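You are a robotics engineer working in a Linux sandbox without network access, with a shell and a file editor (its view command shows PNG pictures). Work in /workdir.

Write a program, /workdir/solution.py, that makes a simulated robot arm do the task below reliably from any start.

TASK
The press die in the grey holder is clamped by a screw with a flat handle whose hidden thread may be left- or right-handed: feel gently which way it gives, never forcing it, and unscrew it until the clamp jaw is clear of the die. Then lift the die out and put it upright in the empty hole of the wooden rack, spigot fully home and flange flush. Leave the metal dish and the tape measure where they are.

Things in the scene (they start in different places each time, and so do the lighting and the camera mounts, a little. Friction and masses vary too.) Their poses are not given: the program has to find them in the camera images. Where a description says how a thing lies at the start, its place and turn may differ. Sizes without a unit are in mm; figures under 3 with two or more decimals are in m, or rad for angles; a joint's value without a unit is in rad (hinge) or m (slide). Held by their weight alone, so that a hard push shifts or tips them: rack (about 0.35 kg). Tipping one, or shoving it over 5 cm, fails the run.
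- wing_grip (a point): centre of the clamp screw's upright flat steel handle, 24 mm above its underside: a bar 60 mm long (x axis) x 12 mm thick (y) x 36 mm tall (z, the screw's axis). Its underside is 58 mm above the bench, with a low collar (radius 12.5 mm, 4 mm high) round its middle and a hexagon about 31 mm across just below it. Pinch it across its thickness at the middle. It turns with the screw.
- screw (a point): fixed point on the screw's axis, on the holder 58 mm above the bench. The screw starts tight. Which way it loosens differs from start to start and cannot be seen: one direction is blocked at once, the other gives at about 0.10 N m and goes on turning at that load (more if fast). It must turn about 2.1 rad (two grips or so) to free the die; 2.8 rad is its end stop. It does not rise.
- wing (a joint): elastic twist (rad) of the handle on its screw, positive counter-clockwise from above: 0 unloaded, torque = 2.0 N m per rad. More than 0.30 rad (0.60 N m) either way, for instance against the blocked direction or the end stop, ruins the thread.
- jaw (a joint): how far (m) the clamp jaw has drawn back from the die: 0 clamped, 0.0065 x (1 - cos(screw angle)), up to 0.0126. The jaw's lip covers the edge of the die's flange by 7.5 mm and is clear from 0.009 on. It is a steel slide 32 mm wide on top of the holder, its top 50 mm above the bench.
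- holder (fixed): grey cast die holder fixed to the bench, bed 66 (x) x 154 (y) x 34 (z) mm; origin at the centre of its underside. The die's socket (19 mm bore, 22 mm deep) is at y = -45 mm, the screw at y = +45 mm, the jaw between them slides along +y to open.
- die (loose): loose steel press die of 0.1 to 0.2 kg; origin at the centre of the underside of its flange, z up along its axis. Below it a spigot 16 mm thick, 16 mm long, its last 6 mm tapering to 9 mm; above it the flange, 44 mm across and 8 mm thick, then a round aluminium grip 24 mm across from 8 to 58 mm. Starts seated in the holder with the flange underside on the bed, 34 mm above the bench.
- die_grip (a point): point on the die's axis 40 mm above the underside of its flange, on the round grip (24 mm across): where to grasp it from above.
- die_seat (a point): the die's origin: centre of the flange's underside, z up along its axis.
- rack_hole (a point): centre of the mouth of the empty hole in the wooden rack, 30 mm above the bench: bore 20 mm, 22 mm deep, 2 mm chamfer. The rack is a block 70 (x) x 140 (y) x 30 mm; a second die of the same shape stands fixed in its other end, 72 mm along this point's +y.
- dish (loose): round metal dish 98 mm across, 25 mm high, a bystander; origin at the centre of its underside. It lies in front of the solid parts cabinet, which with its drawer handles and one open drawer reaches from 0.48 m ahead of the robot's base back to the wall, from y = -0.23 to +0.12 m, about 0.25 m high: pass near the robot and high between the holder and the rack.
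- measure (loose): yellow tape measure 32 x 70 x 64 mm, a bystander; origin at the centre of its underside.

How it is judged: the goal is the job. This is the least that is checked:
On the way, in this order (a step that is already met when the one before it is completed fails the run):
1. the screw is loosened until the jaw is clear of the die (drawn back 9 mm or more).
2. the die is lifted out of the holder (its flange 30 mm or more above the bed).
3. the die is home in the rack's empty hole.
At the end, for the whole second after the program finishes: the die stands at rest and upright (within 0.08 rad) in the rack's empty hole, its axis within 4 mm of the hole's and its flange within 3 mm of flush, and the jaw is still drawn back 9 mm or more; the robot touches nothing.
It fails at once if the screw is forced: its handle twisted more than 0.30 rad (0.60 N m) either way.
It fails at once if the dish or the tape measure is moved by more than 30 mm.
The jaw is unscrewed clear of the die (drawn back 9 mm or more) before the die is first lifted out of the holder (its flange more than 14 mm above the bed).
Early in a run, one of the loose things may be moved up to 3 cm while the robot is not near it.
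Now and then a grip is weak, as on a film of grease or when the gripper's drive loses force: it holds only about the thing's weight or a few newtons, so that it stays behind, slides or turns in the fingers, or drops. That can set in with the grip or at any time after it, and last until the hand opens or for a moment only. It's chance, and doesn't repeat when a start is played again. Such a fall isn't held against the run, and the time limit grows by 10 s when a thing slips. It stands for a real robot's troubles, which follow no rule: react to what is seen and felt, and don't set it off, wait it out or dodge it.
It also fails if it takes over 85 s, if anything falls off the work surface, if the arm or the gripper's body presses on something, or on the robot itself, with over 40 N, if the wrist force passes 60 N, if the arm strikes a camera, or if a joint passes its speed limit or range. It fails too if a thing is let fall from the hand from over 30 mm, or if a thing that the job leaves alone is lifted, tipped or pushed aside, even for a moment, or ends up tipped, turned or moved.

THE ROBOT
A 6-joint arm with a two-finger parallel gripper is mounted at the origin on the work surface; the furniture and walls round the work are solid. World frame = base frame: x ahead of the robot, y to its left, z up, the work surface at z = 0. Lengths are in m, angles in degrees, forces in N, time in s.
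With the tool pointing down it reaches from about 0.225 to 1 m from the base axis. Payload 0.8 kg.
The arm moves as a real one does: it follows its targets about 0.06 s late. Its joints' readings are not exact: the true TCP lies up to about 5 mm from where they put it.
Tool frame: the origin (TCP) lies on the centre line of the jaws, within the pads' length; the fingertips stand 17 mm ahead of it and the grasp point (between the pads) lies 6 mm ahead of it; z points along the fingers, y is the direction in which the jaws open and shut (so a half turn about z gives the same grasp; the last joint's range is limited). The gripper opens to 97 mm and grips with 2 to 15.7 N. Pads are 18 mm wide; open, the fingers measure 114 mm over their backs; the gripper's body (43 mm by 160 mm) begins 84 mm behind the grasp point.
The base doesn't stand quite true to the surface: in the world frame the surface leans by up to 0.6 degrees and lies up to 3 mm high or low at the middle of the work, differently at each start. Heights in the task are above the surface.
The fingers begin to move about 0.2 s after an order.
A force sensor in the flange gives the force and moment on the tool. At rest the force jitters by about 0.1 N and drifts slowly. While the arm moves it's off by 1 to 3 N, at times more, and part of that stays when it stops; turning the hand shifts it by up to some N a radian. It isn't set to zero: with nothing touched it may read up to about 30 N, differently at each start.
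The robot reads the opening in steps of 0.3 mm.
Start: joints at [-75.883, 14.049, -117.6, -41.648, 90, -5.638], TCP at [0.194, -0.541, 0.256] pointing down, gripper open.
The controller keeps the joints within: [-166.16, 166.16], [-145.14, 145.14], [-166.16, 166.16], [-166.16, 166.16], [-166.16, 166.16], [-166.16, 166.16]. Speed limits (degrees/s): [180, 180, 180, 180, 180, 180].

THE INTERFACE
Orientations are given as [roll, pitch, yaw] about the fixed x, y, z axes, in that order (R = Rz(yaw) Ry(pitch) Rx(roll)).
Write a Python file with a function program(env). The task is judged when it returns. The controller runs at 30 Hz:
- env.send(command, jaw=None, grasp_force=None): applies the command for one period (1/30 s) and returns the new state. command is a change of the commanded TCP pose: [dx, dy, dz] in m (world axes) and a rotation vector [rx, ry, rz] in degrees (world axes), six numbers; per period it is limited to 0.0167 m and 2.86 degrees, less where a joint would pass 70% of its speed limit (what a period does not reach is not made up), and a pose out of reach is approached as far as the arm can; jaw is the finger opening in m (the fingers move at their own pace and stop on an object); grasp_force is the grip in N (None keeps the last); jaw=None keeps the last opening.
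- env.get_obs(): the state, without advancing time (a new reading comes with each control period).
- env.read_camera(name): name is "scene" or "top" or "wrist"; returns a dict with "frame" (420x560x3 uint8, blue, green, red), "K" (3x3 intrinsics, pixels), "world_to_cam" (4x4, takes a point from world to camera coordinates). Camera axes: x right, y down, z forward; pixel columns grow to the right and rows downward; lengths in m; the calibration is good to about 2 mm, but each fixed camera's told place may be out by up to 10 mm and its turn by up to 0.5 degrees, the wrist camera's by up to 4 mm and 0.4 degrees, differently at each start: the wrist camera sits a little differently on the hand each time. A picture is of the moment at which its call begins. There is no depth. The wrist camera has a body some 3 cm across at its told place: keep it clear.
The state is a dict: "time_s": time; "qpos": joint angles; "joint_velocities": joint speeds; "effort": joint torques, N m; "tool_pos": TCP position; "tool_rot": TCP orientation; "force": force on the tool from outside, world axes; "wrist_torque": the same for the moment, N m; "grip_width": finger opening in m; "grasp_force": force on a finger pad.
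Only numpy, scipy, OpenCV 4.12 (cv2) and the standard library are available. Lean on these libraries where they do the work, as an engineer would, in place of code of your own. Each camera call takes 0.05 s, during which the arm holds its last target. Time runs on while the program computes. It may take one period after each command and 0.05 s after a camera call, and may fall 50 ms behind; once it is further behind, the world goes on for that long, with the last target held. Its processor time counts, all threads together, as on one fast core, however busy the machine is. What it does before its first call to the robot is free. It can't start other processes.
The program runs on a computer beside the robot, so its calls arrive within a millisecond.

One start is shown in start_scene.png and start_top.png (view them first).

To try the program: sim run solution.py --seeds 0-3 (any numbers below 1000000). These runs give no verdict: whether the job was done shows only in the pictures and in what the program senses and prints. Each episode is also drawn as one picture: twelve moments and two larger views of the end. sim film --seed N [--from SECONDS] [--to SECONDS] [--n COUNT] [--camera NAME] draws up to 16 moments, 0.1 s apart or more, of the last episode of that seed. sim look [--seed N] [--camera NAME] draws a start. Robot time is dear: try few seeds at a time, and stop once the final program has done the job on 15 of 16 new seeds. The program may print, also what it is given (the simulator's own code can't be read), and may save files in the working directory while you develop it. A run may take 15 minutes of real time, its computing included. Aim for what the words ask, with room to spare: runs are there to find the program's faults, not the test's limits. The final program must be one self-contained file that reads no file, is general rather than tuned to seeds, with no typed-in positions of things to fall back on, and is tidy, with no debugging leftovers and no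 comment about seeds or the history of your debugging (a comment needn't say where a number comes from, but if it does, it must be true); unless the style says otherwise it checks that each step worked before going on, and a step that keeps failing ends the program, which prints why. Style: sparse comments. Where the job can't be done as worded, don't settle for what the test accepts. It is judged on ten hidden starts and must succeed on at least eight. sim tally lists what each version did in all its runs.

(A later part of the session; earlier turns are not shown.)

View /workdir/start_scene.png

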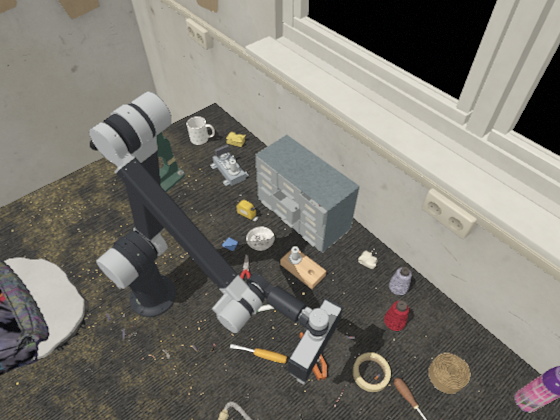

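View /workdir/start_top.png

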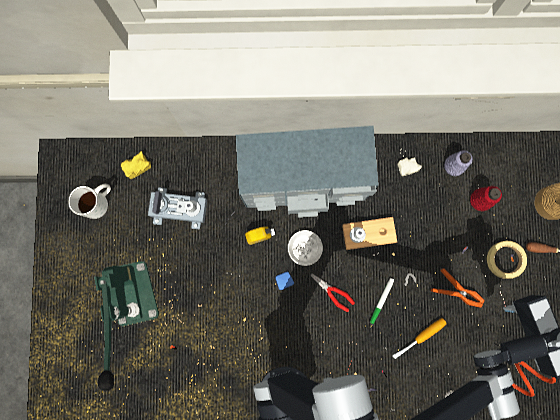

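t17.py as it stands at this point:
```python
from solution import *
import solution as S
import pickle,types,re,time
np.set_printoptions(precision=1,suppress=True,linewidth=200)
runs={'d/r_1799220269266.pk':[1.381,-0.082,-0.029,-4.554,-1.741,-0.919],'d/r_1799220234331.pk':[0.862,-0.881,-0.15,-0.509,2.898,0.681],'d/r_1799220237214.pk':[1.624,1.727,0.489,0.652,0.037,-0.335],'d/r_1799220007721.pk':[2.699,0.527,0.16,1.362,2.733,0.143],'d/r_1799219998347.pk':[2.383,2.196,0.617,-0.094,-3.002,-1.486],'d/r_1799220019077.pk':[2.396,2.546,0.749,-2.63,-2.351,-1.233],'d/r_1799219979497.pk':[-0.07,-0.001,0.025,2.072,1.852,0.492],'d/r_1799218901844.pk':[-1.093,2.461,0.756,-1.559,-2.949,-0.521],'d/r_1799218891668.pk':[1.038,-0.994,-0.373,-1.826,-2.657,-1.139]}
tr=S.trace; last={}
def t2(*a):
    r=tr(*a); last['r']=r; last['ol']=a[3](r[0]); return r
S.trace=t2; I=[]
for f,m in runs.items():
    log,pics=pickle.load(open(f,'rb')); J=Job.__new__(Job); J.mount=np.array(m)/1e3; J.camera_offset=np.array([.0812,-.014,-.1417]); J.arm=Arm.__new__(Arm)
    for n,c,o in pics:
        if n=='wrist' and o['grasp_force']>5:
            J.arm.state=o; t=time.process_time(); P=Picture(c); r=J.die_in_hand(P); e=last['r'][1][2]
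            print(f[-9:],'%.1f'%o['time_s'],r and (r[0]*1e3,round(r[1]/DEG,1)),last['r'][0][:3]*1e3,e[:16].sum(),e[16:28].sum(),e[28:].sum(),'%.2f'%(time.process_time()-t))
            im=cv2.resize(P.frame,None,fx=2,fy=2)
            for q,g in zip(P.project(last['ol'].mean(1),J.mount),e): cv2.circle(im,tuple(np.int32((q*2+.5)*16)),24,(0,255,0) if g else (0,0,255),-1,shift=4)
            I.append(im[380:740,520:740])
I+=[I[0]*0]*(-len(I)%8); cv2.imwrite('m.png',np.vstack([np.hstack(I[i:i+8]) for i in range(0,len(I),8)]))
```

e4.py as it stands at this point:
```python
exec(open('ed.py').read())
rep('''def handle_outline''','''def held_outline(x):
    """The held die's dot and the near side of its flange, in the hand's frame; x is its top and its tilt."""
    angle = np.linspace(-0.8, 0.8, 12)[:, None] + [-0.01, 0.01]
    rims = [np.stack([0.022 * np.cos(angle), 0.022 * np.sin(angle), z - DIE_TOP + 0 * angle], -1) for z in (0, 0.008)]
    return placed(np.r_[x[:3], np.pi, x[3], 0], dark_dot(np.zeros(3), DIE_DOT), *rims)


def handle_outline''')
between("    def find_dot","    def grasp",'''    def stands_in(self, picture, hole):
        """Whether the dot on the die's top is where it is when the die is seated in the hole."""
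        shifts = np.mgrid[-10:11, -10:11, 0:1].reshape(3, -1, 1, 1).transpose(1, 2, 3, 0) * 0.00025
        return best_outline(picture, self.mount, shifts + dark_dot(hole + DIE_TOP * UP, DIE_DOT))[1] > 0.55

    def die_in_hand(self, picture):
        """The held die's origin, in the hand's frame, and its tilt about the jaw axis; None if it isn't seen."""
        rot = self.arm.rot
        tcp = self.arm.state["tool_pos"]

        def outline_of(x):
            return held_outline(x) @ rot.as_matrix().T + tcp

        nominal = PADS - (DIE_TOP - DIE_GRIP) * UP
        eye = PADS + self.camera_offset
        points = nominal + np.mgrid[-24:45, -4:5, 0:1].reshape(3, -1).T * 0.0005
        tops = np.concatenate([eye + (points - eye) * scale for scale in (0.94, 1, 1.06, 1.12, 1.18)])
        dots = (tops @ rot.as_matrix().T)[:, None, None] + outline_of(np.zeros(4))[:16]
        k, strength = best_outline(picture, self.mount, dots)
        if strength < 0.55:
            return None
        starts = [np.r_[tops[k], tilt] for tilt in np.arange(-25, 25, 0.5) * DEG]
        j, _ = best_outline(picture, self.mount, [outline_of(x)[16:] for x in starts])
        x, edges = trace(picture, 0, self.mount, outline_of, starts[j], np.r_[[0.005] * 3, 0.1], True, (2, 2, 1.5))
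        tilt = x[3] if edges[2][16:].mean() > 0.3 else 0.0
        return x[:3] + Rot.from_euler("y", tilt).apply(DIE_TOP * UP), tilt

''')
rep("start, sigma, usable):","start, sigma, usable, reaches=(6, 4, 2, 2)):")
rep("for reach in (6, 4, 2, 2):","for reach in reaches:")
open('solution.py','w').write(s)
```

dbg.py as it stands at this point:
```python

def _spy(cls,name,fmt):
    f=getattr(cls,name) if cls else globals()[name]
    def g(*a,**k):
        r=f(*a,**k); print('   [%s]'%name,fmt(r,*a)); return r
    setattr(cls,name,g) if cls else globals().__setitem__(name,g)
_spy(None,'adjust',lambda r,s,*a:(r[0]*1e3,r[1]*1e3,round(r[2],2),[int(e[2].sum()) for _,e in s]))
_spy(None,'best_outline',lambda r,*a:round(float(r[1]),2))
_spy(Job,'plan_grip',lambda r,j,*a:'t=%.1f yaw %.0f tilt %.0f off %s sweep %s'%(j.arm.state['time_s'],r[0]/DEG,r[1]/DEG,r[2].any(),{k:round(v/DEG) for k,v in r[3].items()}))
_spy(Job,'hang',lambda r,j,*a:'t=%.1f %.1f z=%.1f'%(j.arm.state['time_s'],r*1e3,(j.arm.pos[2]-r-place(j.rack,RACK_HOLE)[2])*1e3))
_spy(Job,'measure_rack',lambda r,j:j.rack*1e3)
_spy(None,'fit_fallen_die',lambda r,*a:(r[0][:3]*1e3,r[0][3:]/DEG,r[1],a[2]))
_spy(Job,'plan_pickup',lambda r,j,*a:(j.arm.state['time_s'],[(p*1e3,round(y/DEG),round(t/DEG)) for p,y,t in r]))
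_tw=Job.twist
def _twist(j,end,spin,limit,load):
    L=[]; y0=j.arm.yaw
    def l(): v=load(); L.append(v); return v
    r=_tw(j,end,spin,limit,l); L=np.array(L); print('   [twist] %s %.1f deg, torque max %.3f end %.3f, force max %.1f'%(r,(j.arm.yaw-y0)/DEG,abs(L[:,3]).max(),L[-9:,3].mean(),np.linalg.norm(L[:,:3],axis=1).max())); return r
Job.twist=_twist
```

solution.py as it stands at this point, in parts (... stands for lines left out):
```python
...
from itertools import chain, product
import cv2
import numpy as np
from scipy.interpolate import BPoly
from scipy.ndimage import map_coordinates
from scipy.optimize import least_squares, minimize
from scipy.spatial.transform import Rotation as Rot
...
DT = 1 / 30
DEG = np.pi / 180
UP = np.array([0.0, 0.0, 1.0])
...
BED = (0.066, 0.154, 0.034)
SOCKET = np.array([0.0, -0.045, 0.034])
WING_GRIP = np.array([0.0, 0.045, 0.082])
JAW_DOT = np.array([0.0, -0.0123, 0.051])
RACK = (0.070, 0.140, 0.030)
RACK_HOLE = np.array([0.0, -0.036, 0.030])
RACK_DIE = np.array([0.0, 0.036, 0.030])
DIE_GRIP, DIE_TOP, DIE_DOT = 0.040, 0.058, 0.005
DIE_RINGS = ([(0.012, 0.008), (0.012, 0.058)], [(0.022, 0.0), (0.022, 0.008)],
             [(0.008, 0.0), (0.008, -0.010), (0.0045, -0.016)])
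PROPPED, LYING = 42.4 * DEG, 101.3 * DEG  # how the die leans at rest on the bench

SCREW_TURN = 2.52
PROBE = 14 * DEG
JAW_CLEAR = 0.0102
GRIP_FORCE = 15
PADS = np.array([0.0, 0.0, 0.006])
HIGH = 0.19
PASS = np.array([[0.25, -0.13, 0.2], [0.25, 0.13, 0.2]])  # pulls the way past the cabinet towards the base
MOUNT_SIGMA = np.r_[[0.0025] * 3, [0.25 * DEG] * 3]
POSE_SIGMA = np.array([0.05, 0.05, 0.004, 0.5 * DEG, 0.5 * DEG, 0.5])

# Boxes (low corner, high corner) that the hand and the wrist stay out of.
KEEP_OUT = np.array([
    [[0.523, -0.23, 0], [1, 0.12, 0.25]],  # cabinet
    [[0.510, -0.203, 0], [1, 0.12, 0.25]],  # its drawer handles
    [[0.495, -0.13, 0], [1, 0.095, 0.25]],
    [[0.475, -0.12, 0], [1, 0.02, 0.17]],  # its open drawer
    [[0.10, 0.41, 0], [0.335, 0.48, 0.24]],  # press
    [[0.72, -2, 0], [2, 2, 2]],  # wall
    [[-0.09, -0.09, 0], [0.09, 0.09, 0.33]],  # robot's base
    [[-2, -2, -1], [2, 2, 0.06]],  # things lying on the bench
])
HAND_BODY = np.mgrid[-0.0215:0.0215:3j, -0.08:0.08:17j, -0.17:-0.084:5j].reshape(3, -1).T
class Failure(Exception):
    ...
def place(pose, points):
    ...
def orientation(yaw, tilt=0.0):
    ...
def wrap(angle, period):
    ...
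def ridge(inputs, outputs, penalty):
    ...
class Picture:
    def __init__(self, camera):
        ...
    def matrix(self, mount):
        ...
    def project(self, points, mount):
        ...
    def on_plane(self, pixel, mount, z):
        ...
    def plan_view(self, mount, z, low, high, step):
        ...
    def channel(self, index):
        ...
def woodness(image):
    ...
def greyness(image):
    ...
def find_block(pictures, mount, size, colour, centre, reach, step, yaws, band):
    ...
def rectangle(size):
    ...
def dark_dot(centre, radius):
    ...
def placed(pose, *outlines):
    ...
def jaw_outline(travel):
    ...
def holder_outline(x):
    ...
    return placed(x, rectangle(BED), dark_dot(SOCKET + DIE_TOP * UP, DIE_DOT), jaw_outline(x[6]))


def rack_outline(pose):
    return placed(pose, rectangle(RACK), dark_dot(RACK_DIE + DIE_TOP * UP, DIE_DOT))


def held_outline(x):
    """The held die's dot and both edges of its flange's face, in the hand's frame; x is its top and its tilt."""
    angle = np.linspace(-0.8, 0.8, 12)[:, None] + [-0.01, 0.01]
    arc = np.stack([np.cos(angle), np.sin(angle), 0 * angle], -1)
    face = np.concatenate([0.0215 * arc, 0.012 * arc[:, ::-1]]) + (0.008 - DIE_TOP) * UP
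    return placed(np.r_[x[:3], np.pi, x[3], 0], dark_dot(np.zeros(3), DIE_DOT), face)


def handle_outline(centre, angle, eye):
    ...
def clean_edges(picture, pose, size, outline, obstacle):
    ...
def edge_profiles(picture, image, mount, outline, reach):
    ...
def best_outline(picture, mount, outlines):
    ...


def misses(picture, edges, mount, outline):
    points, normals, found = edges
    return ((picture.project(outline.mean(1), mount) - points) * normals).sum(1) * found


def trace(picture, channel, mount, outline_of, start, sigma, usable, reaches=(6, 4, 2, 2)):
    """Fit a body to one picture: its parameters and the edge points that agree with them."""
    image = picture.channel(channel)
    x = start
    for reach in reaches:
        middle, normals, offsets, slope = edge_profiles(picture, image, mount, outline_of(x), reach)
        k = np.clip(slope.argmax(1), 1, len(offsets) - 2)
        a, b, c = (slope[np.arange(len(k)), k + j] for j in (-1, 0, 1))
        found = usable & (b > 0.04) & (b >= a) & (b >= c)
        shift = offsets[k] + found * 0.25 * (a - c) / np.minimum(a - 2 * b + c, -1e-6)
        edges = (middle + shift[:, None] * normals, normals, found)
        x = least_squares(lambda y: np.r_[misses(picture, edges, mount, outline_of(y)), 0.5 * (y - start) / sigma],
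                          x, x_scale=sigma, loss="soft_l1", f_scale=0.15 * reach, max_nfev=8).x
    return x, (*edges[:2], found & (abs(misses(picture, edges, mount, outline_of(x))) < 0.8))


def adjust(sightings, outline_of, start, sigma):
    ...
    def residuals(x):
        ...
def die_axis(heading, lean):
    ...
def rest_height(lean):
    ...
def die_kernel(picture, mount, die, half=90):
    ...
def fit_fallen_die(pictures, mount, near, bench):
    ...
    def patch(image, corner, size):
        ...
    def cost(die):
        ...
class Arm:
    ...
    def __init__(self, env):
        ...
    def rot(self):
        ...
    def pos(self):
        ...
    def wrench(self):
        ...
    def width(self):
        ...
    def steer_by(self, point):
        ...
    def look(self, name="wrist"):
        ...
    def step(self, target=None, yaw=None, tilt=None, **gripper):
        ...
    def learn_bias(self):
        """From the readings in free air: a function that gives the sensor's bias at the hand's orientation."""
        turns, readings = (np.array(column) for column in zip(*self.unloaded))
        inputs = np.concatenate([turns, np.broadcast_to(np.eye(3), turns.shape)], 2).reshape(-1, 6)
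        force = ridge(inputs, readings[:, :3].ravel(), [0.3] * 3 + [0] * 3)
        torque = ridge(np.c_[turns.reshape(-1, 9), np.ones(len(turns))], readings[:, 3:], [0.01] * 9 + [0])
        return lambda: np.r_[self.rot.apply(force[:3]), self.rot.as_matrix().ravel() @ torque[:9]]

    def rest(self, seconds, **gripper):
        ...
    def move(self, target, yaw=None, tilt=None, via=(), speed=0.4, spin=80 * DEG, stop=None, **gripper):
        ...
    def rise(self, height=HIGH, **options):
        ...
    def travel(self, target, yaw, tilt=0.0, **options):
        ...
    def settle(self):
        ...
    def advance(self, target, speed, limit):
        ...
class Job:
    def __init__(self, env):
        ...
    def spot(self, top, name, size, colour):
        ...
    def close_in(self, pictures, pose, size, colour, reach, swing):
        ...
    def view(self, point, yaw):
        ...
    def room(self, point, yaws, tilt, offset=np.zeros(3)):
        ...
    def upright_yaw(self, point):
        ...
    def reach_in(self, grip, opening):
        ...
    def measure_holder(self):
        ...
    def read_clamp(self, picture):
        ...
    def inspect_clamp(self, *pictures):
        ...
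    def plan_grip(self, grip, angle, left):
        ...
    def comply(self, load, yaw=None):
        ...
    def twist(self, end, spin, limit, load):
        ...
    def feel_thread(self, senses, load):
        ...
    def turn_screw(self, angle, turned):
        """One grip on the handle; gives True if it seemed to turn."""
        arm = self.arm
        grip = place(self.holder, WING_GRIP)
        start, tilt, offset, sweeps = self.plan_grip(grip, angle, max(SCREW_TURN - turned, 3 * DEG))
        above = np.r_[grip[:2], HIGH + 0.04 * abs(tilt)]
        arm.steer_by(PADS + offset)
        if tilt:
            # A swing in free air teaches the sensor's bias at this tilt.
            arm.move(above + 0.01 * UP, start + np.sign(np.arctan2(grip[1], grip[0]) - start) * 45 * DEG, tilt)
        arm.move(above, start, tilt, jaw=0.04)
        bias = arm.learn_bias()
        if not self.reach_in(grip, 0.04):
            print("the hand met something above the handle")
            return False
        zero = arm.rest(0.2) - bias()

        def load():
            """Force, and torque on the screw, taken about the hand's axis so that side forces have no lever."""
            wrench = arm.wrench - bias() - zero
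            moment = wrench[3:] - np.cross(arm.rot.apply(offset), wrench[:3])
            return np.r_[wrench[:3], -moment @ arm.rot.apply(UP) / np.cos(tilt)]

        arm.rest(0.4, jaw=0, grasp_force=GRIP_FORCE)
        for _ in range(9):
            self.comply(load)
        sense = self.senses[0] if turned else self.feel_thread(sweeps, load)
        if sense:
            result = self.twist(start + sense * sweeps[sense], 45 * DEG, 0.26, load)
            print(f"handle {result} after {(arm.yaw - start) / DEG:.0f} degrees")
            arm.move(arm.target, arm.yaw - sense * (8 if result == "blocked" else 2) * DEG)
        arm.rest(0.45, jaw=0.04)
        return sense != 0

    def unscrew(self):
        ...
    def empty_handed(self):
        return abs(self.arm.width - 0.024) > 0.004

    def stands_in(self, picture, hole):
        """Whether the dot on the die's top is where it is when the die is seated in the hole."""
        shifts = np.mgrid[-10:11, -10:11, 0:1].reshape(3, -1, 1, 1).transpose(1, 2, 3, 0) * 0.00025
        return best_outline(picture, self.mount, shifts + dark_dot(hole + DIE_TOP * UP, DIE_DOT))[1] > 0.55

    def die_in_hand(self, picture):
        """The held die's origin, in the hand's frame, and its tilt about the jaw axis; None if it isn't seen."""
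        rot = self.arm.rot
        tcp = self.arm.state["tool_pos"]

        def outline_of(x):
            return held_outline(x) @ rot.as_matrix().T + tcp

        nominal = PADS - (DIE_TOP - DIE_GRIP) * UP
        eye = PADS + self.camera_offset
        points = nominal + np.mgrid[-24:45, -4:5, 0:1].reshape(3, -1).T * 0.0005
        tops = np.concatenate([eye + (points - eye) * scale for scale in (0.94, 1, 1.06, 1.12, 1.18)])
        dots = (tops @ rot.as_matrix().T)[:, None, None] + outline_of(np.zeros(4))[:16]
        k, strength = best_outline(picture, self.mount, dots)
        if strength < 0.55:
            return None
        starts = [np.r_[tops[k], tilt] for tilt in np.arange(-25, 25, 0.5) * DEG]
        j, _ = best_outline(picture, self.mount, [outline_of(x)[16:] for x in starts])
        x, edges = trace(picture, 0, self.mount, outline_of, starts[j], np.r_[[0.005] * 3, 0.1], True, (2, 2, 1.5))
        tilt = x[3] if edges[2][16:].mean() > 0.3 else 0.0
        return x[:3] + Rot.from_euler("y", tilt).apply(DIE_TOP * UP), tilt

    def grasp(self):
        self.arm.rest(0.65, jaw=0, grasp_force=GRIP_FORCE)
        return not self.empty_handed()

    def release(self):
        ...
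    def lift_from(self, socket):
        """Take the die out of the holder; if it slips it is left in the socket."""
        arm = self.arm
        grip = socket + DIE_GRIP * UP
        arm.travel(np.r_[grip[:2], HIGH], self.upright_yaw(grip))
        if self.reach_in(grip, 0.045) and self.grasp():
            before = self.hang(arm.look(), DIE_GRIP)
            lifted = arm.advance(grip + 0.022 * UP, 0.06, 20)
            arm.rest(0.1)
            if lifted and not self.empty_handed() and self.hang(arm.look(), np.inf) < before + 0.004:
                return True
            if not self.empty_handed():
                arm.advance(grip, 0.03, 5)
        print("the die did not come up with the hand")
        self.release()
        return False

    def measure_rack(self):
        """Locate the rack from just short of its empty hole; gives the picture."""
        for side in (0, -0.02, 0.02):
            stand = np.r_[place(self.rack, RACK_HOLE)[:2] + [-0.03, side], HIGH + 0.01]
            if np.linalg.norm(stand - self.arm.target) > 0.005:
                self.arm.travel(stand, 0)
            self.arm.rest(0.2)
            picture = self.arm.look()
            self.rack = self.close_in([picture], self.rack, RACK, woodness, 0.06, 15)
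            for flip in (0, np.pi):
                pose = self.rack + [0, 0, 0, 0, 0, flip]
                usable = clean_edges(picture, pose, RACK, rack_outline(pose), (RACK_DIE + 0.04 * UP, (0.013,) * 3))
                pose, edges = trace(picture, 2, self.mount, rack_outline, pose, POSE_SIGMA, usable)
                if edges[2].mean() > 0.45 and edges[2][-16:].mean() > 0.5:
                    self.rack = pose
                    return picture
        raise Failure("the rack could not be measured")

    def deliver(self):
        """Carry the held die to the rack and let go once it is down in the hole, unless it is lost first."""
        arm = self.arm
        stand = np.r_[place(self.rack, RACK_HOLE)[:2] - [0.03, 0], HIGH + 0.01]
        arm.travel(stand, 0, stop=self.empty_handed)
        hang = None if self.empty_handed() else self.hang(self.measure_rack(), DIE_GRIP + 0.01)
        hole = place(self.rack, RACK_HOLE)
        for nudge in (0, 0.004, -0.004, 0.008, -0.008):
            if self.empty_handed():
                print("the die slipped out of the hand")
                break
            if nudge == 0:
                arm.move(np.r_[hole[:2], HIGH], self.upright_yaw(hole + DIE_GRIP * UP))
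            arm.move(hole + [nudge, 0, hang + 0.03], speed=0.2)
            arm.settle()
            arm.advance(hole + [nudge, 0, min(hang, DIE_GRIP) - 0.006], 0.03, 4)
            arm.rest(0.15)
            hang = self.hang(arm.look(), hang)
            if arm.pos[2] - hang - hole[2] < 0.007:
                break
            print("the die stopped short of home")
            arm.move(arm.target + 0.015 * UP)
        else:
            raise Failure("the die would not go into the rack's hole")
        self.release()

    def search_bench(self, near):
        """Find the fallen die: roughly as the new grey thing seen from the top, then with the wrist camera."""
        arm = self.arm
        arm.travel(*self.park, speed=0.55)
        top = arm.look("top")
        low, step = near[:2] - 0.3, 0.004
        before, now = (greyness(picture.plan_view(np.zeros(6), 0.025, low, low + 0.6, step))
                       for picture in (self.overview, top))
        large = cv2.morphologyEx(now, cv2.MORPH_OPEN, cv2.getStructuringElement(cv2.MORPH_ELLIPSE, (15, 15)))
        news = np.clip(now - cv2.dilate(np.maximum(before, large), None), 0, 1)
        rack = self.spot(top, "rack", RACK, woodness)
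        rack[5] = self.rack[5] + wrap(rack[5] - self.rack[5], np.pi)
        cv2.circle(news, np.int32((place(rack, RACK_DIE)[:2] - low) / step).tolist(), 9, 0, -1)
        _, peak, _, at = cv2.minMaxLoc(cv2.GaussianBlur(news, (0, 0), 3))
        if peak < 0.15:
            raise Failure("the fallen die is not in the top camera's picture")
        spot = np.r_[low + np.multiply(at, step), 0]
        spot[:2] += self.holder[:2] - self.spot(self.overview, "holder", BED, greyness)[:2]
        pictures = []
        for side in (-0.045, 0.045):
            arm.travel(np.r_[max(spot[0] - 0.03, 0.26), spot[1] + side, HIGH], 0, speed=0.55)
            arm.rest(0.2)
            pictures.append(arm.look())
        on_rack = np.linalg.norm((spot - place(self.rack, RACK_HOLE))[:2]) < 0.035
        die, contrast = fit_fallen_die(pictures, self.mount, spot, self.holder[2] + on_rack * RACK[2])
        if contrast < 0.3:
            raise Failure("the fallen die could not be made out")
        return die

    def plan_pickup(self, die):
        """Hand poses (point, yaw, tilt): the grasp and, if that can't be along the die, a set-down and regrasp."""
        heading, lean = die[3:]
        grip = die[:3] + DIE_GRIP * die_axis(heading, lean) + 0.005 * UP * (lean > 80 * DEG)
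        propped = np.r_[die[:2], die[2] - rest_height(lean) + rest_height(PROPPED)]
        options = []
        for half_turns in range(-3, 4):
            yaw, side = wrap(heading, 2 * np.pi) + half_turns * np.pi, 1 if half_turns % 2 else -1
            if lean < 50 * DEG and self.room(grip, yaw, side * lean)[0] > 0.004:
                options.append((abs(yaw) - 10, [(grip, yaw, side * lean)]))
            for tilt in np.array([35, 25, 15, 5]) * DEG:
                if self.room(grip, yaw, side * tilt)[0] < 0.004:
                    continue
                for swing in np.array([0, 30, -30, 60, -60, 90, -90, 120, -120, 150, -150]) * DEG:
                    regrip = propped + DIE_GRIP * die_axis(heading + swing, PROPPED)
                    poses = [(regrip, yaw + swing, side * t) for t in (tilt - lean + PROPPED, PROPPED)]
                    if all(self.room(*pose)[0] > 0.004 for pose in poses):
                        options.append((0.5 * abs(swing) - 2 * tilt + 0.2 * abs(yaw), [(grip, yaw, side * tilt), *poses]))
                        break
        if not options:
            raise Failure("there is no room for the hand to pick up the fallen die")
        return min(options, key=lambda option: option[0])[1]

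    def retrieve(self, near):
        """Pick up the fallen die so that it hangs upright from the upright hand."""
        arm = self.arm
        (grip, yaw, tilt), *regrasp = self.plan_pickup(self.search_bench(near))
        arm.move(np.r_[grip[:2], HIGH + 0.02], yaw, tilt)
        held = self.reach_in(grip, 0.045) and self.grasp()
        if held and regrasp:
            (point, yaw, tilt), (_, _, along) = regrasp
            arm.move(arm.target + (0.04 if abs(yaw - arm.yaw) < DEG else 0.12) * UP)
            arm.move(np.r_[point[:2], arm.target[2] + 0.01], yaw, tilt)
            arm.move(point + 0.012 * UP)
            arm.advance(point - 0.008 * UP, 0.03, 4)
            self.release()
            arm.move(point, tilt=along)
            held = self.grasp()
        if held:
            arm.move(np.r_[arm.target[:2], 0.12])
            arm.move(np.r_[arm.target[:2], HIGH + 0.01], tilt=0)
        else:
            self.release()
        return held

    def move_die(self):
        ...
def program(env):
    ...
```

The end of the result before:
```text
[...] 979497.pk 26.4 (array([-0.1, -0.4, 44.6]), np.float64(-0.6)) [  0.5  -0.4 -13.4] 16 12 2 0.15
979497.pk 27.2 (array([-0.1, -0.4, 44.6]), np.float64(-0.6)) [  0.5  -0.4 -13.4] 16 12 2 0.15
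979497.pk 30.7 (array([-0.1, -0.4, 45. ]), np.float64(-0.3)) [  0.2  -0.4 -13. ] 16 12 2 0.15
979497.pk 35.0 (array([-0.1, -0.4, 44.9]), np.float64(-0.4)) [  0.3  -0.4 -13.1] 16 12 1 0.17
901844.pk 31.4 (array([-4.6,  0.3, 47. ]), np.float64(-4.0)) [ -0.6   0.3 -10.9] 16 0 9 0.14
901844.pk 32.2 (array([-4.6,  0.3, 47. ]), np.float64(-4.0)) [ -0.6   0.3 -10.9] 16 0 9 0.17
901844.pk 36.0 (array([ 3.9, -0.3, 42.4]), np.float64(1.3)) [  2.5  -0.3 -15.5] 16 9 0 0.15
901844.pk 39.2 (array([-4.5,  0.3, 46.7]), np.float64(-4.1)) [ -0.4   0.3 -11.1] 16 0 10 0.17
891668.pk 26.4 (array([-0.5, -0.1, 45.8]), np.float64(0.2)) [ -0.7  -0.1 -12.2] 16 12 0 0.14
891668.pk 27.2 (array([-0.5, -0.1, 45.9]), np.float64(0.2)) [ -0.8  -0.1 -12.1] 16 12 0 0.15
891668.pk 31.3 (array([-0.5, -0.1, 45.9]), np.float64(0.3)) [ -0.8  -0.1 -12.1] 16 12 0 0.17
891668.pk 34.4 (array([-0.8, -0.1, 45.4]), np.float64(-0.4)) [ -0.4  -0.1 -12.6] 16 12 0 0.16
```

```bash
cd /workdir; cat > t18.py <<'E'
exec(open('t17.py').read().split('tr=S.trace')[0])
rs=np.arange(7,27,.5); print(' '.join('%4.1f'%r for r in rs))
for f,m in list(runs.items())[3:]:
    log,pics=pickle.load(open(f,'rb')); m=np.array(m)/1e3
    n,c,o=[p for p in pics if p[0]=='wrist' and p[2]['grasp_force']>5][2]; P=Picture(c); R=Rot.from_euler('xyz',o['tool_rot'],degrees=True).as_matrix()
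    angle=np.linspace(-.8,.8,12)[:,None]+[-.01,.01]; arc=np.stack([np.cos(angle),np.sin(angle),0*angle],-1)
    ol=np.array([placed(np.r_[0,0,-.012,np.pi,0,0],r/1e3*arc+(.008-DIE_TOP)*UP)@R.T+o['tool_pos'] for r in rs])
    print(' '.join('%4d'%(100*v) for v in edge_profiles(P,P.channel(0),m,ol,.5)[3].mean((1,2))))
E
python3 t18.py
```

```text
 7.0  7.5  8.0  8.5  9.0  9.5 10.0 10.5 11.0 11.5 12.0 12.5 13.0 13.5 14.0 14.5 15.0 15.5 16.0 16.5 17.0 17.5 18.0 18.5 19.0 19.5 20.0 20.5 21.0 21.5 22.0 22.5 23.0 23.5 24.0 24.5 25.0 25.5 26.0 26.5
   9   -2   -9   -8   -5   -2   -2   -1    0    0    0    0    0    0    0    0    0    0    0    0    0    0    0    0    0    0    2    5    6    4    6   11   16   11    0   -5   -5   -4   -3   -2
  11    4   -7  -10   -6   -3   -1    0    0    0    0    0    0    0    0    0    0    0    0    0    0    0    0    0    0    0    0    2    5    4    4    6   12   14    9    3    0    0    0    0
   8    7    0   -6   -6   -6   -9  -12   -8   -3    0    0    0    0    0    0    0    0    0    0    0    0    0    0    0    0    0    3   11   13    6    1   -1   -2   -1    0   -1   -2   -1    0
   6    9    3   -6   -8   -5   -5   -7   -7   -4   -2   -1    0    0    0    0    0    0    0    0    0    0    0    0    0    0    0    5   14   16   10    7    9   12    8    2    0    0    0    0
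  10   14    4   -8  -11   -7   -3    0    0    0    0    0    0    0    0    0    0    0    0    0    0    0    0    0    0    0    0    0    3    6    5    4    7   11   10    4    0   -1    0    0
  14    7   -8  -12   -8   -6   -6   -6   -3    0    0    0    0    0    0    0    0    0    0    0    0    0    0    0    0    0    1    7   12    9    5    5    6    4    0   -2    0    2    2    1
```

```bash
cd /workdir; cat > e6.py <<'E'
exec(open('ed.py').read())
rep('''    face = np.concatenate([0.0215 * arc, 0.012 * arc[:, ::-1]]) + (0.008 - DIE_TOP) * UP
    return placed(np.r_[x[:3], np.pi, x[3], 0], dark_dot(np.zeros(3), DIE_DOT), face)''','''    arcs = [radius * arc + (z - DIE_TOP) * UP for radius, z in ((0.021, 0), (0.0212, 0.008), (0.012, 0.020))]
    return placed(np.r_[x[:3], np.pi, x[3], 0], dark_dot(np.zeros(3), DIE_DOT), *arcs)''')
rep("The held die's dot and both edges of its flange's face, in the hand's frame; x is its top and its tilt.","The held die's dot, flange rims and groove, in the hand's frame; x is its top and its tilt.")
open('solution.py','w').write(s)
E
python3 e6.py; OMP_NUM_THREADS=1 python3 t17.py
```

```text
269266.pk 29.2 (array([ 0.6, -0.2, 44.3]), np.float64(0.3)) [  0.4  -0.2 -13.7] 15 1 20 0.23
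269266.pk 30.0 (array([ 0.6, -0.2, 44.4]), np.float64(0.3)) [  0.3  -0.2 -13.6] 15 0 20 0.22
269266.pk 54.3 (array([ 9.6, -0.8, 39.8]), 0.0) [  9.6  -0.8 -18.2] 16 3 7 0.23
269266.pk 58.5 (array([ 7.6, -0.2, 41.8]), np.float64(-0.7)) [  8.4  -0.2 -16.2] 15 6 16 0.24
234331.pk 21.0 (array([ 0.3, -0.1, 45.6]), 0.0) [  0.3  -0.1 -12.4] 16 9 0 0.23
234331.pk 21.9 (array([ 0.7, -0.4, 44.1]), np.float64(-0.6)) [  1.3  -0.4 -13.9] 16 0 19 0.23
234331.pk 48.5 (array([-5.1, -0.4, 40.4]), np.float64(-3.8)) [ -1.3  -0.4 -17.5] 16 3 22 0.24
234331.pk 51.6 (array([22.1, -1.3, 30.6]), np.float64(19.7)) [  2.5  -1.3 -24. ] 6 1 10 0.26
237214.pk 20.3 (array([ 0.6, -0.4, 45.1]), np.float64(-0.2)) [  0.8  -0.4 -12.9] 16 0 22 0.25
237214.pk 21.2 (array([ 0.6, -0.4, 45.1]), np.float64(-0.2)) [  0.8  -0.4 -12.9] 16 0 22 0.22
237214.pk 46.1 (array([ 3.9, -0.5, 40.3]), np.float64(-1.5)) [  5.4  -0.5 -17.7] 16 9 23 0.25
237214.pk 51.0 (array([ 4.3, -0.5, 40.2]), np.float64(-1.0)) [  5.3  -0.5 -17.8] 16 0 17 0.23
007721.pk 37.9 (array([-0. , -0.4, 44.4]), np.float64(-0.3)) [  0.3  -0.4 -13.6] 16 0 24 0.24
007721.pk 38.8 (array([-0.1, -0.4, 44.4]), np.float64(-0.4)) [  0.3  -0.4 -13.6] 16 2 24 0.24
007721.pk 42.4 (array([-0.1, -0.4, 44.4]), np.float64(-0.3)) [  0.3  -0.4 -13.6] 16 12 22 0.25
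007721.pk 45.5 (array([-0.4, -0.3, 44.5]), np.float64(-0.7)) [  0.3  -0.3 -13.5] 16 0 23 0.25
998347.pk 36.6 (array([ 0.4, -0.3, 45. ]), np.float64(0.4)) [ -0.   -0.3 -13. ] 16 0 21 0.24
998347.pk 37.4 (array([ 0.4, -0.3, 44.7]), np.float64(0.3)) [  0.1  -0.3 -13.3] 16 0 21 0.24
998347.pk 41.2 (array([ 0.5, -0.3, 44.3]), np.float64(0.1)) [  0.4  -0.3 -13.7] 16 11 20 0.24
998347.pk 44.5 (array([ 0.2, -0.4, 44. ]), np.float64(-0.5)) [  0.7  -0.4 -14. ] 16 5 24 0.26
019077.pk 42.2 (array([ 0.7, -0.2, 44. ]), np.float64(-0.5)) [  1.2  -0.2 -14. ] 16 0 20 0.20
019077.pk 43.1 (array([ 0.7, -0.2, 43.9]), np.float64(-0.5)) [  1.2  -0.2 -14.1] 16 0 19 0.22
019077.pk 46.7 (array([ 0.7, -0.2, 43.9]), np.float64(-0.5)) [  1.2  -0.2 -14.1] 16 3 19 0.21
019077.pk 49.7 (array([ 0.2, -0.1, 43.9]), np.float64(-1.1)) [  1.3  -0.1 -14.1] 16 0 21 0.17
979497.pk 26.4 (array([ 0.5, -0.4, 44.9]), np.float64(0.2)) [  0.3  -0.4 -13.1] 16 0 21 0.20
979497.pk 27.2 (array([ 0.5, -0.4, 45. ]), np.float64(0.2)) [  0.3  -0.4 -13. ] 16 0 21 0.20
979497.pk 30.7 (array([ 0.5, -0.4, 44.6]), np.float64(-0.1)) [  0.5  -0.4 -13.4] 16 11 21 0.22
979497.pk 35.0 (array([ 0.6, -0.4, 44.7]), np.float64(0.2)) [  0.4  -0.4 -13.3] 16 0 22 0.21
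901844.pk 31.4 (array([ 0.8, -0.1, 44.2]), np.float64(-0.6)) [  1.4  -0.1 -13.8] 16 0 22 0.21
901844.pk 32.2 (array([ 0.8, -0.1, 44.3]), np.float64(-0.6)) [  1.3  -0.1 -13.7] 16 0 22 0.20
901844.pk 36.0 (array([ 0.8, -0.1, 44.1]), np.float64(-0.7)) [  1.5  -0.1 -13.9] 16 11 21 0.20
901844.pk 39.2 (array([ 0.8, -0.1, 44. ]), np.float64(-0.7)) [  1.5  -0.1 -14. ] 16 0 22 0.22
891668.pk 26.4 (array([ 0.1, -0.1, 45.8]), np.float64(0.8)) [ -0.7  -0.1 -12.2] 16 0 23 0.22
891668.pk 27.2 (array([ 0.1, -0.2, 45.7]), np.float64(0.8)) [ -0.6  -0.2 -12.3] 16 0 23 0.22
891668.pk 31.3 (array([ 0.1, -0.1, 45.8]), np.float64(0.8)) [ -0.7  -0.1 -12.2] 16 7 23 0.21
891668.pk 34.4 (array([-0.3, -0.1, 45.2]), np.float64(0.0)) [ -0.3  -0.1 -12.8] 16 0 23 0.22
```

```bash
cd /workdir; cat > e7.py <<'E'
exec(open('ed.py').read())
between("    def die_in_hand","    def grasp",'''    def die_in_hand(self, picture):
        """The held die's top, in the hand's frame, and its tilt about the jaw axis; None if it isn't seen."""
        turn, tcp = self.arm.rot.as_matrix(), self.arm.state["tool_pos"]

        def outline_of(top, tilt=0.0):
            return held_outline(top, tilt) @ turn.T + tcp

        eye = PADS + self.camera_offset
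        points = HELD_TOP + np.mgrid[-24:45, -4:5, 0:1].reshape(3, -1).T * 0.0005
        tops = np.concatenate([eye + (points - eye) * scale for scale in (0.94, 1, 1.06, 1.12, 1.18)])
        k, strength = best_outline(picture, self.mount, (tops @ turn.T)[:, None, None] + outline_of(np.zeros(3))[:16])
        if strength < 0.55:
            return None
        top, _ = trace(picture, 0, self.mount, lambda x: outline_of(x)[:16], tops[k], np.full(3, 0.01), True)
        tilts = np.arange(-25, 25, 0.25) * DEG
        k, strength = best_outline(picture, self.mount, [outline_of(top, tilt)[16:] for tilt in tilts])
        tilt = tilts[k] if strength > 0.3 else 0.0
        unmoved = np.linalg.norm(top - HELD_TOP) < 0.004 and abs(tilt) < 4.5 * DEG
        return (HELD_TOP, 0.0) if unmoved else (top, tilt)

''')
rep("start, sigma, usable, reaches=(6, 4, 2, 2)):","start, sigma, usable):")
rep("for reach in reaches:","for reach in (6, 4, 2, 2):")
rep("def held_outline(x):","def held_outline(top, tilt):")
rep("; x is its top and its tilt.",".")
rep("np.r_[x[:3], np.pi, x[3], 0]","np.r_[top, np.pi, tilt, 0]")
rep("PADS = np.array([0.0, 0.0, 0.006])\n","PADS = np.array([0.0, 0.0, 0.006])\nHELD_TOP = PADS - (DIE_TOP - DIE_GRIP) * UP\n")
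rep('''            before = self.hang(arm.look(), DIE_GRIP)
            lifted = arm.advance(grip + 0.022 * UP, 0.06, 20)
            arm.rest(0.1)
            if lifted and not self.empty_handed() and self.hang(arm.look(), np.inf) < before + 0.004:
                return True
''','''            lifted = arm.advance(grip + 0.022 * UP, 0.06, 20)
            arm.rest(0.1)
            seen = lifted and not self.empty_handed() and self.die_in_hand(arm.look())
            if seen and np.linalg.norm(seen[0] - HELD_TOP) < 0.007:
                return True
''')
between("    def deliver","    def search_bench",'''    def insert(self, hole, top, tilt):
        """Lower the held die into the hole; gives True if it is seen to have gone down."""
        arm = self.arm
        arm.steer_by(top + Rot.from_euler("y", tilt).apply(DIE_TOP * UP))
        arm.move(hole + 0.03 * UP, tilt=-tilt, speed=0.2)
        arm.settle()
        arm.advance(hole - 0.006 * UP, 0.03, 4)
        arm.rest(0.15)
        top, _ = self.die_in_hand(arm.look()) or (top, tilt)
        height = (arm.pos + arm.rot.apply(top - arm.point) - hole)[2] - DIE_TOP
        arm.steer_by(PADS)
        return height < 0.008

    def deliver(self):
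        """Carry the held die to the rack and let go once it is down in the hole, unless it is lost first."""
        arm = self.arm
        if arm.travel(self.rack_stand(), 0, stop=self.empty_handed):
            picture = self.measure_rack()
            hole = place(self.rack, RACK_HOLE)
            held = self.die_in_hand(picture) or (HELD_TOP, 0.0)
            arm.move(np.r_[hole[:2], HIGH], self.upright_yaw(hole + DIE_GRIP * UP))
            for nudge in (0, 0, 0.005, -0.005):
                if self.empty_handed():
                    break
                if self.insert(hole + orientation(arm.yaw).apply([nudge, 0, 0]), *held):
                    self.release()
                    return
                print("the die stopped short of home")
                arm.move(arm.target + 0.02 * UP)
                arm.rest(0.15)
                held = self.die_in_hand(arm.look()) or held
        if not self.empty_handed():
            raise Failure("the die would not go into the rack's hole")
        print("the die slipped out of the hand")
        self.release()

''')
rep('''    def measure_rack(self):
        """Locate the rack from just short of its empty hole; gives the picture."""
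        for side in (0, -0.02, 0.02):
            stand = np.r_[place(self.rack, RACK_HOLE)[:2] + [-0.03, side], HIGH + 0.01]
''','''    def rack_stand(self):
        return np.r_[place(self.rack, RACK_HOLE)[:2] - [0.03, 0], HIGH + 0.01]

    def measure_rack(self):
        """Locate the rack from just short of its empty hole; gives the picture."""
        for side in (0, 0.02, -0.02):
            stand = self.rack_stand() + [0, side, 0]
''')
rep('''        if tilt:
            # A swing in free air teaches the sensor's bias at this tilt.
            arm.move(above + 0.01 * UP, start + np.sign(np.arctan2(grip[1], grip[0]) - start) * 45 * DEG, tilt)
''','''        if tilt:
            # Going through the turn in free air teaches the sensor's bias at this tilt.
            swing = max((sense * sweep for sense, sweep in sweeps.items()), key=abs)
            if abs(swing) < 40 * DEG:
                swing = np.sign(np.arctan2(grip[1], grip[0]) - start) * 40 * DEG
            arm.move(above + 0.01 * UP, start + swing, tilt)
''')
rep("[0.01] * 9","[0.02] * 9")
# the regrasp follows the die's grip, not the raised grasp point
rep('''        grip = die[:3] + DIE_GRIP * die_axis(heading, lean) + 0.005 * UP * (lean > 80 * DEG)
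''','''        grip = die[:3] + DIE_GRIP * die_axis(heading, lean)
''')
rep("self.room(grip, yaw, side * tilt)[0] < 0.004","self.room(grip + FINGER_ROOM, yaw, side * tilt)[0] < 0.004")
rep('''        held = self.reach_in(grip, 0.045) and self.grasp()
        if held and regrasp:
            (point, yaw, tilt), (_, _, along) = regrasp
''','''        held = self.reach_in(grip + FINGER_ROOM * bool(regrasp), 0.045) and self.grasp()
        if held and regrasp:
            (point, yaw, tilt), (_, _, along) = regrasp
            arm.steer_by(PADS - arm.turn.inv().apply(FINGER_ROOM))
''')
rep('''            self.release()
            arm.move(point, tilt=along)
''','''            self.release()
            arm.steer_by(PADS)
            arm.move(point, tilt=along)
''')
rep("HIGH = 0.19\n","FINGER_ROOM = 0.004 * UP  # keeps the fingertips off the bench when the die lies on it\nHIGH = 0.19\n")
open('solution.py','w').write(s)
s=open('t17.py').read()
s=s.replace("e=last['r'][1][2]","e=last['r'][1][2]").replace("for q,g in","for q,g in")
s=s.replace("tr=S.trace","bo=S.best_outline\ndef b2(p,m,o):\n    r=bo(p,m,o)\n    if len(o)==200: print('   tilt %.1f str %.2f'%(r[0]*.25-25,r[1]),end=' ')\n    return r\nS.best_outline=b2\ntr=S.trace")
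open('t17.py','w').write(s)
E
python3 e7.py; OMP_NUM_THREADS=1 python3 t17.py
```

```text
   tilt 0.0 str 0.40 269266.pk 29.2 (array([  0.,   0., -12.]), 0.0) [  0.7  -0.3 -14.2] 15 0 0 0.30
   tilt 0.2 str 0.37 269266.pk 30.0 (array([  0.,   0., -12.]), 0.0) [  0.6  -0.3 -14.2] 15 0 0 0.25
   tilt -2.0 str 0.38 269266.pk 54.3 (array([ 10.4,  -1. , -19.4]), np.float64(-2.0)) [ 10.4  -1.  -19.4] 16 0 0 0.25
   tilt -1.8 str 0.41 269266.pk 58.5 (array([ 10. ,  -0.7, -19. ]), np.float64(-1.8)) [ 10.   -0.7 -19. ] 16 0 0 0.31
   tilt -3.0 str 0.35 234331.pk 21.0 (array([  0.,   0., -12.]), 0.0) [  1.7  -0.4 -14.6] 16 0 0 0.32
   tilt -0.2 str 0.39 234331.pk 21.9 (array([  0.,   0., -12.]), 0.0) [  1.8  -0.5 -14.7] 16 0 0 0.32
   tilt -4.5 str 0.69 234331.pk 48.5 (array([  0.3,  -0.7, -19.8]), np.float64(-4.5)) [  0.3  -0.7 -19.8] 16 0 0 0.34
   tilt 23.0 str 0.39 234331.pk 51.6 (array([ -0.2,  -0.7, -19.5]), np.float64(23.0)) [ -0.2  -0.7 -19.5] 16 0 0 0.30
   tilt -0.2 str 0.42 237214.pk 20.3 (array([  0.,   0., -12.]), 0.0) [  1.2  -0.5 -13.5] 16 0 0 0.29
   tilt -0.5 str 0.48 237214.pk 21.2 (array([  0.,   0., -12.]), 0.0) [  1.2  -0.5 -13.5] 16 0 0 0.24
   tilt -1.8 str 0.75 237214.pk 46.1 (array([  6.1,  -0.6, -18.8]), np.float64(-1.8)) [  6.1  -0.6 -18.8] 16 0 0 0.23
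   tilt -0.8 str 0.41 237214.pk 51.0 (array([  5.9,  -0.6, -18.7]), np.float64(-0.8)) [  5.9  -0.6 -18.7] 16 0 0 0.20
   tilt -0.5 str 0.41 007721.pk 37.9 (array([  0.,   0., -12.]), 0.0) [  0.7  -0.4 -14.2] 16 0 0 0.25
   tilt -0.5 str 0.44 007721.pk 38.8 (array([  0.,   0., -12.]), 0.0) [  0.7  -0.4 -14.2] 16 0 0 0.27
   tilt -0.5 str 0.76 007721.pk 42.4 (array([  0.,   0., -12.]), 0.0) [  0.7  -0.5 -14.2] 16 0 0 0.26
   tilt -1.0 str 0.51 007721.pk 45.5 (array([  0.,   0., -12.]), 0.0) [  0.6  -0.3 -14. ] 16 0 0 0.26
   tilt 0.5 str 0.36 998347.pk 36.6 (array([  0.,   0., -12.]), 0.0) [ -0.   -0.3 -13. ] 16 0 0 0.29
   tilt 0.2 str 0.28 998347.pk 37.4 (array([  0.,   0., -12.]), 0.0) [  0.3  -0.3 -13.5] 16 0 0 0.28
   tilt 0.2 str 0.74 998347.pk 41.2 (array([  0.,   0., -12.]), 0.0) [  0.7  -0.4 -14.1] 16 0 0 0.25
   tilt -0.5 str 0.49 998347.pk 44.5 (array([  0.,   0., -12.]), 0.0) [  1.   -0.5 -14.4] 16 0 0 0.25
   tilt -0.5 str 0.38 019077.pk 42.2 (array([  0.,   0., -12.]), 0.0) [  1.5  -0.2 -14.6] 16 0 0 0.23
   tilt -0.5 str 0.39 019077.pk 43.1 (array([  0.,   0., -12.]), 0.0) [  1.5  -0.2 -14.6] 16 0 0 0.23
   tilt -0.5 str 0.46 019077.pk 46.7 (array([  0.,   0., -12.]), 0.0) [  1.5  -0.2 -14.5] 16 0 0 0.25
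   tilt -1.2 str 0.49 019077.pk 49.7 (array([  0.,   0., -12.]), 0.0) [  1.8  -0.2 -14.8] 16 0 0 0.25
   tilt 0.5 str 0.35 979497.pk 26.4 (array([  0.,   0., -12.]), 0.0) [  0.3  -0.4 -13.1] 16 0 0 0.25
   tilt 0.2 str 0.51 979497.pk 27.2 (array([  0.,   0., -12.]), 0.0) [  0.3  -0.4 -13.2] 16 0 0 0.24
   tilt 0.2 str 0.86 979497.pk 30.7 (array([  0.,   0., -12.]), 0.0) [  0.5  -0.4 -13.3] 16 0 0 0.24
   tilt 0.5 str 0.37 979497.pk 35.0 (array([  0.,   0., -12.]), 0.0) [  0.4  -0.4 -13.3] 16 0 0 0.25
   tilt -0.8 str 0.44 901844.pk 31.4 (array([  0.,   0., -12.]), 0.0) [  1.6  -0.1 -14.2] 16 0 0 0.25
   tilt -0.8 str 0.43 901844.pk 32.2 (array([  0.,   0., -12.]), 0.0) [  1.6  -0.1 -14.1] 16 0 0 0.24
   tilt -0.5 str 0.74 901844.pk 36.0 (array([  0.,   0., -12.]), 0.0) [  1.6  -0.1 -14.1] 16 0 0 0.24
   tilt -0.8 str 0.44 901844.pk 39.2 (array([  0.,   0., -12.]), 0.0) [  1.8  -0.1 -14.4] 16 0 0 0.24
   tilt 1.0 str 0.47 891668.pk 26.4 (array([  0.,   0., -12.]), 0.0) [ -0.7  -0.1 -12.3] 16 0 0 0.27
   tilt 1.0 str 0.46 891668.pk 27.2 (array([  0.,   0., -12.]), 0.0) [ -0.6  -0.2 -12.3] 16 0 0 0.26
   tilt 0.8 str 0.69 891668.pk 31.3 (array([  0.,   0., -12.]), 0.0) [ -0.7  -0.1 -12.2] 16 0 0 0.24
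   tilt -0.2 str 0.62 891668.pk 34.4 (array([  0.,   0., -12.]), 0.0) [ -0.   -0.2 -13.2] 16 0 0 0.23
```

```bash
cd /workdir; cat > e8.py <<'E'
exec(open('ed.py').read())
rep("tilts[k] if strength > 0.3 else","tilts[k] if strength > 0.5 else")
rep('''            seen = lifted and not self.empty_handed() and self.die_in_hand(arm.look())
            if seen and np.linalg.norm(seen[0] - HELD_TOP) < 0.007:
''','''            top, _ = self.die_in_hand(arm.look()) or (HELD_TOP, 0.0)
            if lifted and not self.empty_handed() and np.linalg.norm(top - HELD_TOP) < 0.008:
''')
open('solution.py','w').write(s)
s=open('dbg.py').read()
i=s.index("_spy(Job,'hang'"); j=s.index('\n',i)
s=s[:i]+"_spy(Job,'die_in_hand',lambda r,j,*a:('t=%.1f'%j.arm.state['time_s'],r and (r[0]*1e3,round(r[1]/DEG,1))))"+s[j:]
s=s.replace("_spy(None,'best_outline',lambda r,*a:round(float(r[1]),2))","_bo=best_outline\ndef best_outline(p,m,o):\n    r=_bo(p,m,o)\n    if r[1]<.7 and len(o)!=200: print('   [weak match]',len(o),round(float(r[1]),2))\n    return r")
s+='''
_st=Arm.step; _w=[0]
def _step(a,*x,**k):
    _st(a,*x,**k); o=a.state; weak=.01<o['grip_width']<.026 and .05<o['grasp_force']<9
    _w[0]=_w[0]+1 if weak else 0
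    if _w[0]==4: print('   [WEAK]',o['time_s'],o['grasp_force'],o['grip_width'])
Arm.step=_step
'''
open('dbg.py','w').write(s)
E
python3 e8.py
cat > inj2.py <<'E'

_send=Arm.step; _n={'h':0,'d':0}
def _weak(a,*x,**k):
    o=a.state
    if o['grasp_force']>10 and o['grip_width']<.014:
        _n['h']+=1
        if _n['h']==HN: k['grasp_force']=2; print('INJECT weak handle',o['time_s'])
    if o['grasp_force']>10 and o['grip_width']>.02:
        _n['d']+=1
        if _n['d']==DN: k['jaw']=.0255; print('INJECT loose die',o['time_s'])
    _send(a,*x,**k)
Arm.step=_weak
E
(cat solution.py dbg.py; echo SALT=0; cat inj.py wrap.py) > devi.py; (cat solution.py dbg.py; echo "HN=95;DN=8"; cat inj2.py wrap.py) > devj.py; sim run devi.py --seeds 20,23,24 | grep -v -e twist;  sim run devj.py --seeds 25
```

```text
seed 20: ran (63.72 s, 1.28 s of it while the program computed)
  peaks (forces smoothed over 0.04 s; joint_speed as a share of its limit): {'wrist_N': 31.46, 'joint_speed': 0.7}
  printed:
       [adjust] (array([ 1.381, -0.082, -0.029, -4.554, -1.741, -0.919]), array([ 502.27 , -334.409,    6.532,   -5.389,  -11.226, -196.765,   -0.18 ]), np.float64(0.2), [59, 104, 97])
       [plan_grip] t=4.0 yaw -12 tilt 45 off True sweep {1: 106, -1: 16}
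    trying the screw anticlockwise: turned
    handle turned after 106 degrees
    jaw drawn back 7.6 mm
       [plan_grip] t=17.9 yaw -88 tilt -15 off False sweep {1: 34}
    handle turned after 34 degrees
    jaw drawn back 11.2 mm
       [die_in_hand] ('t=30.8', (array([  0.,   0., -12.]), 0.0))
    INJECT 34.8333 [ 0.31  -0.205  0.2  ] 0.9445644355792466 -0.5
       [fit_fallen_die] (array([ 305.663, -212.633,   27.041]), array([ 53.362, 101.3  ]), np.float64(0.8131670666738215), array([ 0.314, -0.199,  0.   ]))
       [plan_pickup] (41.6, [(array([ 329.07 , -181.159,   19.204]), 53, -35), (array([ 321.758, -190.99 ,   48.288]), 53, 24), (array([ 321.758, -190.99 ,   48.288]), 53, -42)])
       [measure_rack] [576.433 197.292   3.999  -1.724  -4.523 309.679]
       [die_in_hand] ('t=55.0', (array([  7.707,  -0.76 , -16.291]), 0.0))
       [die_in_hand] ('t=59.3', (array([  6.919,  -0.37 , -15.441]), np.float64(-0.8)))
       [measure_rack] [576.701 196.614   4.01   -0.841  -4.954 311.589]
    done: the die stands in the rack
    d/r_1799220831280.pk
seed 23: ran (63.76 s, 0.82 s of it while the program computed)
  peaks (forces smoothed over 0.04 s; joint_speed as a share of its limit): {'wrist_N': 16.05, 'joint_speed': 0.63}
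  printed:
       [adjust] (array([ 1.385,  0.809,  0.33 , -4.532,  1.37 ,  0.084]), array([ 508.646,  375.686,    6.087,   -2.566,   -3.86 , -126.525,   -0.29 ]), np.float64(0.19), [85, 89, 95])
       [plan_grip] t=6.4 yaw -7 tilt 0 off False sweep {1: 144, -1: 108}
    trying the screw anticlockwise: blocked
    trying the screw clockwise: turned
    handle turned after -108 degrees
    jaw drawn back 8.2 mm
       [plan_grip] t=17.9 yaw 68 tilt 0 off False sweep {-1: 39}
    handle turned after -39 degrees
    jaw drawn back 11.4 mm
       [die_in_hand] ('t=30.2', (array([  0.,   0., -12.]), 0.0))
    INJECT 34.4167 [0.33  0.189 0.2  ] 1.3079042516798536 0.1
       [fit_fallen_die] (array([321.783, 151.194,  27.151]), array([258.327, 101.3  ]), np.float64(0.8390477845723954), array([0.309, 0.116, 0.   ]))
       [plan_pickup] (42.6167, [(array([313.846, 112.781,  19.314]), 78, 35), (array([316.326, 124.78 ,  48.398]), 78, -24), (array([316.326, 124.78 ,  48.398]), 78, 42)])
       [measure_rack] [ 427.29  -431.015   11.058   -1.36    -7.917 -153.693]
       [die_in_hand] ('t=57.3', (array([  1.199,  -0.93 , -20.511]), np.float64(-7.3)))
       [die_in_hand] ('t=60.4', (array([  2.228,  -1.056, -21.375]), np.float64(-9.0)))
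       [measure_rack] [ 425.964 -429.863    6.506    2.433   -2.216 -155.71 ]
    done: the die stands in the rack
    d/r_1799220843513.pk
seed 24: ran (67.05 s, 1.12 s of it while the program computed)
  peaks (forces smoothed over 0.04 s; joint_speed as a share of its limit): {'wrist_N': 16.84, 'joint_speed': 0.67}
  printed:
       [adjust] (array([-1.453, -2.553, -0.876, -0.046, -3.352, -1.032]), array([ 404.97 , -274.666,   -0.542,    4.832,  -12.847,   57.968,   -0.169]), np.float64(0.21), [84, 105, 96])
       [plan_grip] t=4.0 yaw 3 tilt 15 off False sweep {1: 106, -1: 110}
    trying the screw anticlockwise: turned
    handle turned after 106 degrees
    jaw drawn back 7.6 mm
       [plan_grip] t=18.8 yaw -74 tilt 0 off False sweep {1: 41}
    handle turned after 41 degrees
    jaw drawn back 12.0 mm
       [die_in_hand] ('t=31.3', (array([  0.,   0., -12.]), 0.0))
    INJECT 35.675 [0.31  0.098 0.2  ] -0.5869212946084309 -0.5
       [fit_fallen_die] (array([318.615,  93.778,  22.247]), array([329.438, 101.3  ]), np.float64(0.8517860646443783), array([0.333, 0.083, 0.   ]))
       [plan_pickup] (43.0417, [(array([352.39 ,  73.833,  14.409]), -31, -5), (array([305.358, 117.267,  43.494]), 119, 54), (array([305.358, 117.267,  43.494]), 119, -42)])
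       [measure_rack] [ 408.046  196.939    3.339   16.257   -4.031 -228.657]
       [die_in_hand] ('t=59.9', (array([  4.537,  -0.388, -13.94 ]), np.float64(-0.5)))
       [die_in_hand] ('t=63.7', (array([  4.537,  -0.234, -13.918]), 0.0))
       [measure_rack] [ 407.366  196.955    3.382   16.578   -3.774 -232.373]
    done: the die stands in the rack
    d/r_1799220849792.pk
seed 20 drawn, picture: /workdir/pics/film_31_20.png
seed 23 drawn, picture: /workdir/pics/film_31_23.png
seed 24 drawn, picture: /workdir/pics/film_31_24.png
3 run
seed 25: ran (45.13 s, 0.17 s of it while the program computed)
  peaks (forces smoothed over 0.04 s; joint_speed as a share of its limit): {'wrist_N': 14.51, 'joint_speed': 0.48}
  printed:
       [adjust] (array([-0.889,  1.778,  0.432, -0.128, -4.231, -1.044]), array([ 497.591,  289.813,    2.411,   -3.306,    5.056, -377.546,   -0.461]), np.float64(0.19), [80, 103, 97])
       [plan_grip] t=6.1 yaw -22 tilt 0 off False sweep {1: 144, -1: 100}
       [twist] turned 14.0 deg, torque max 0.111 end -0.105, force max 12.9
    trying the screw anticlockwise: turned
    INJECT weak handle 12.525
       [twist] slipped 58.9 deg, torque max 0.137 end -0.084, force max 14.9
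    handle slipped after 73 degrees
       [WEAK] 12.6583 2.210186199954478 0.01384
    jaw drawn back 3.2 mm
       [plan_grip] t=14.9 yaw 43 tilt 0 off False sweep {1: 79}
       [twist] turned 79.4 deg, torque max 0.134 end -0.113, force max 10.9
    handle turned after 79 degrees
    jaw drawn back 11.2 mm
    INJECT loose die 26.925
       [die_in_hand] ('t=27.8', (array([ 1.367, -0.156,  9.688]), 0.0))
       [WEAK] 28.6417 0.15378336422145367 0.025604000000000002
    the die did not come up with the hand
       [die_in_hand] ('t=34.9', (array([  0.,   0., -12.]), 0.0))
       [measure_rack] [ 501.229 -323.026    5.076    2.385    1.148  191.746]
       [die_in_hand] ('t=38.5', (array([  0.,   0., -12.]), 0.0))
       [die_in_hand] ('t=41.8', (array([  0.,   0., -12.]), 0.0))
       [measure_rack] [ 500.911 -323.508    4.684    1.94     5.339  191.813]
    done: the die stands in the rack
    d/r_1799220995008.pk
seed 25 drawn, picture: /workdir/pics/film_32_25.png
1 run
```

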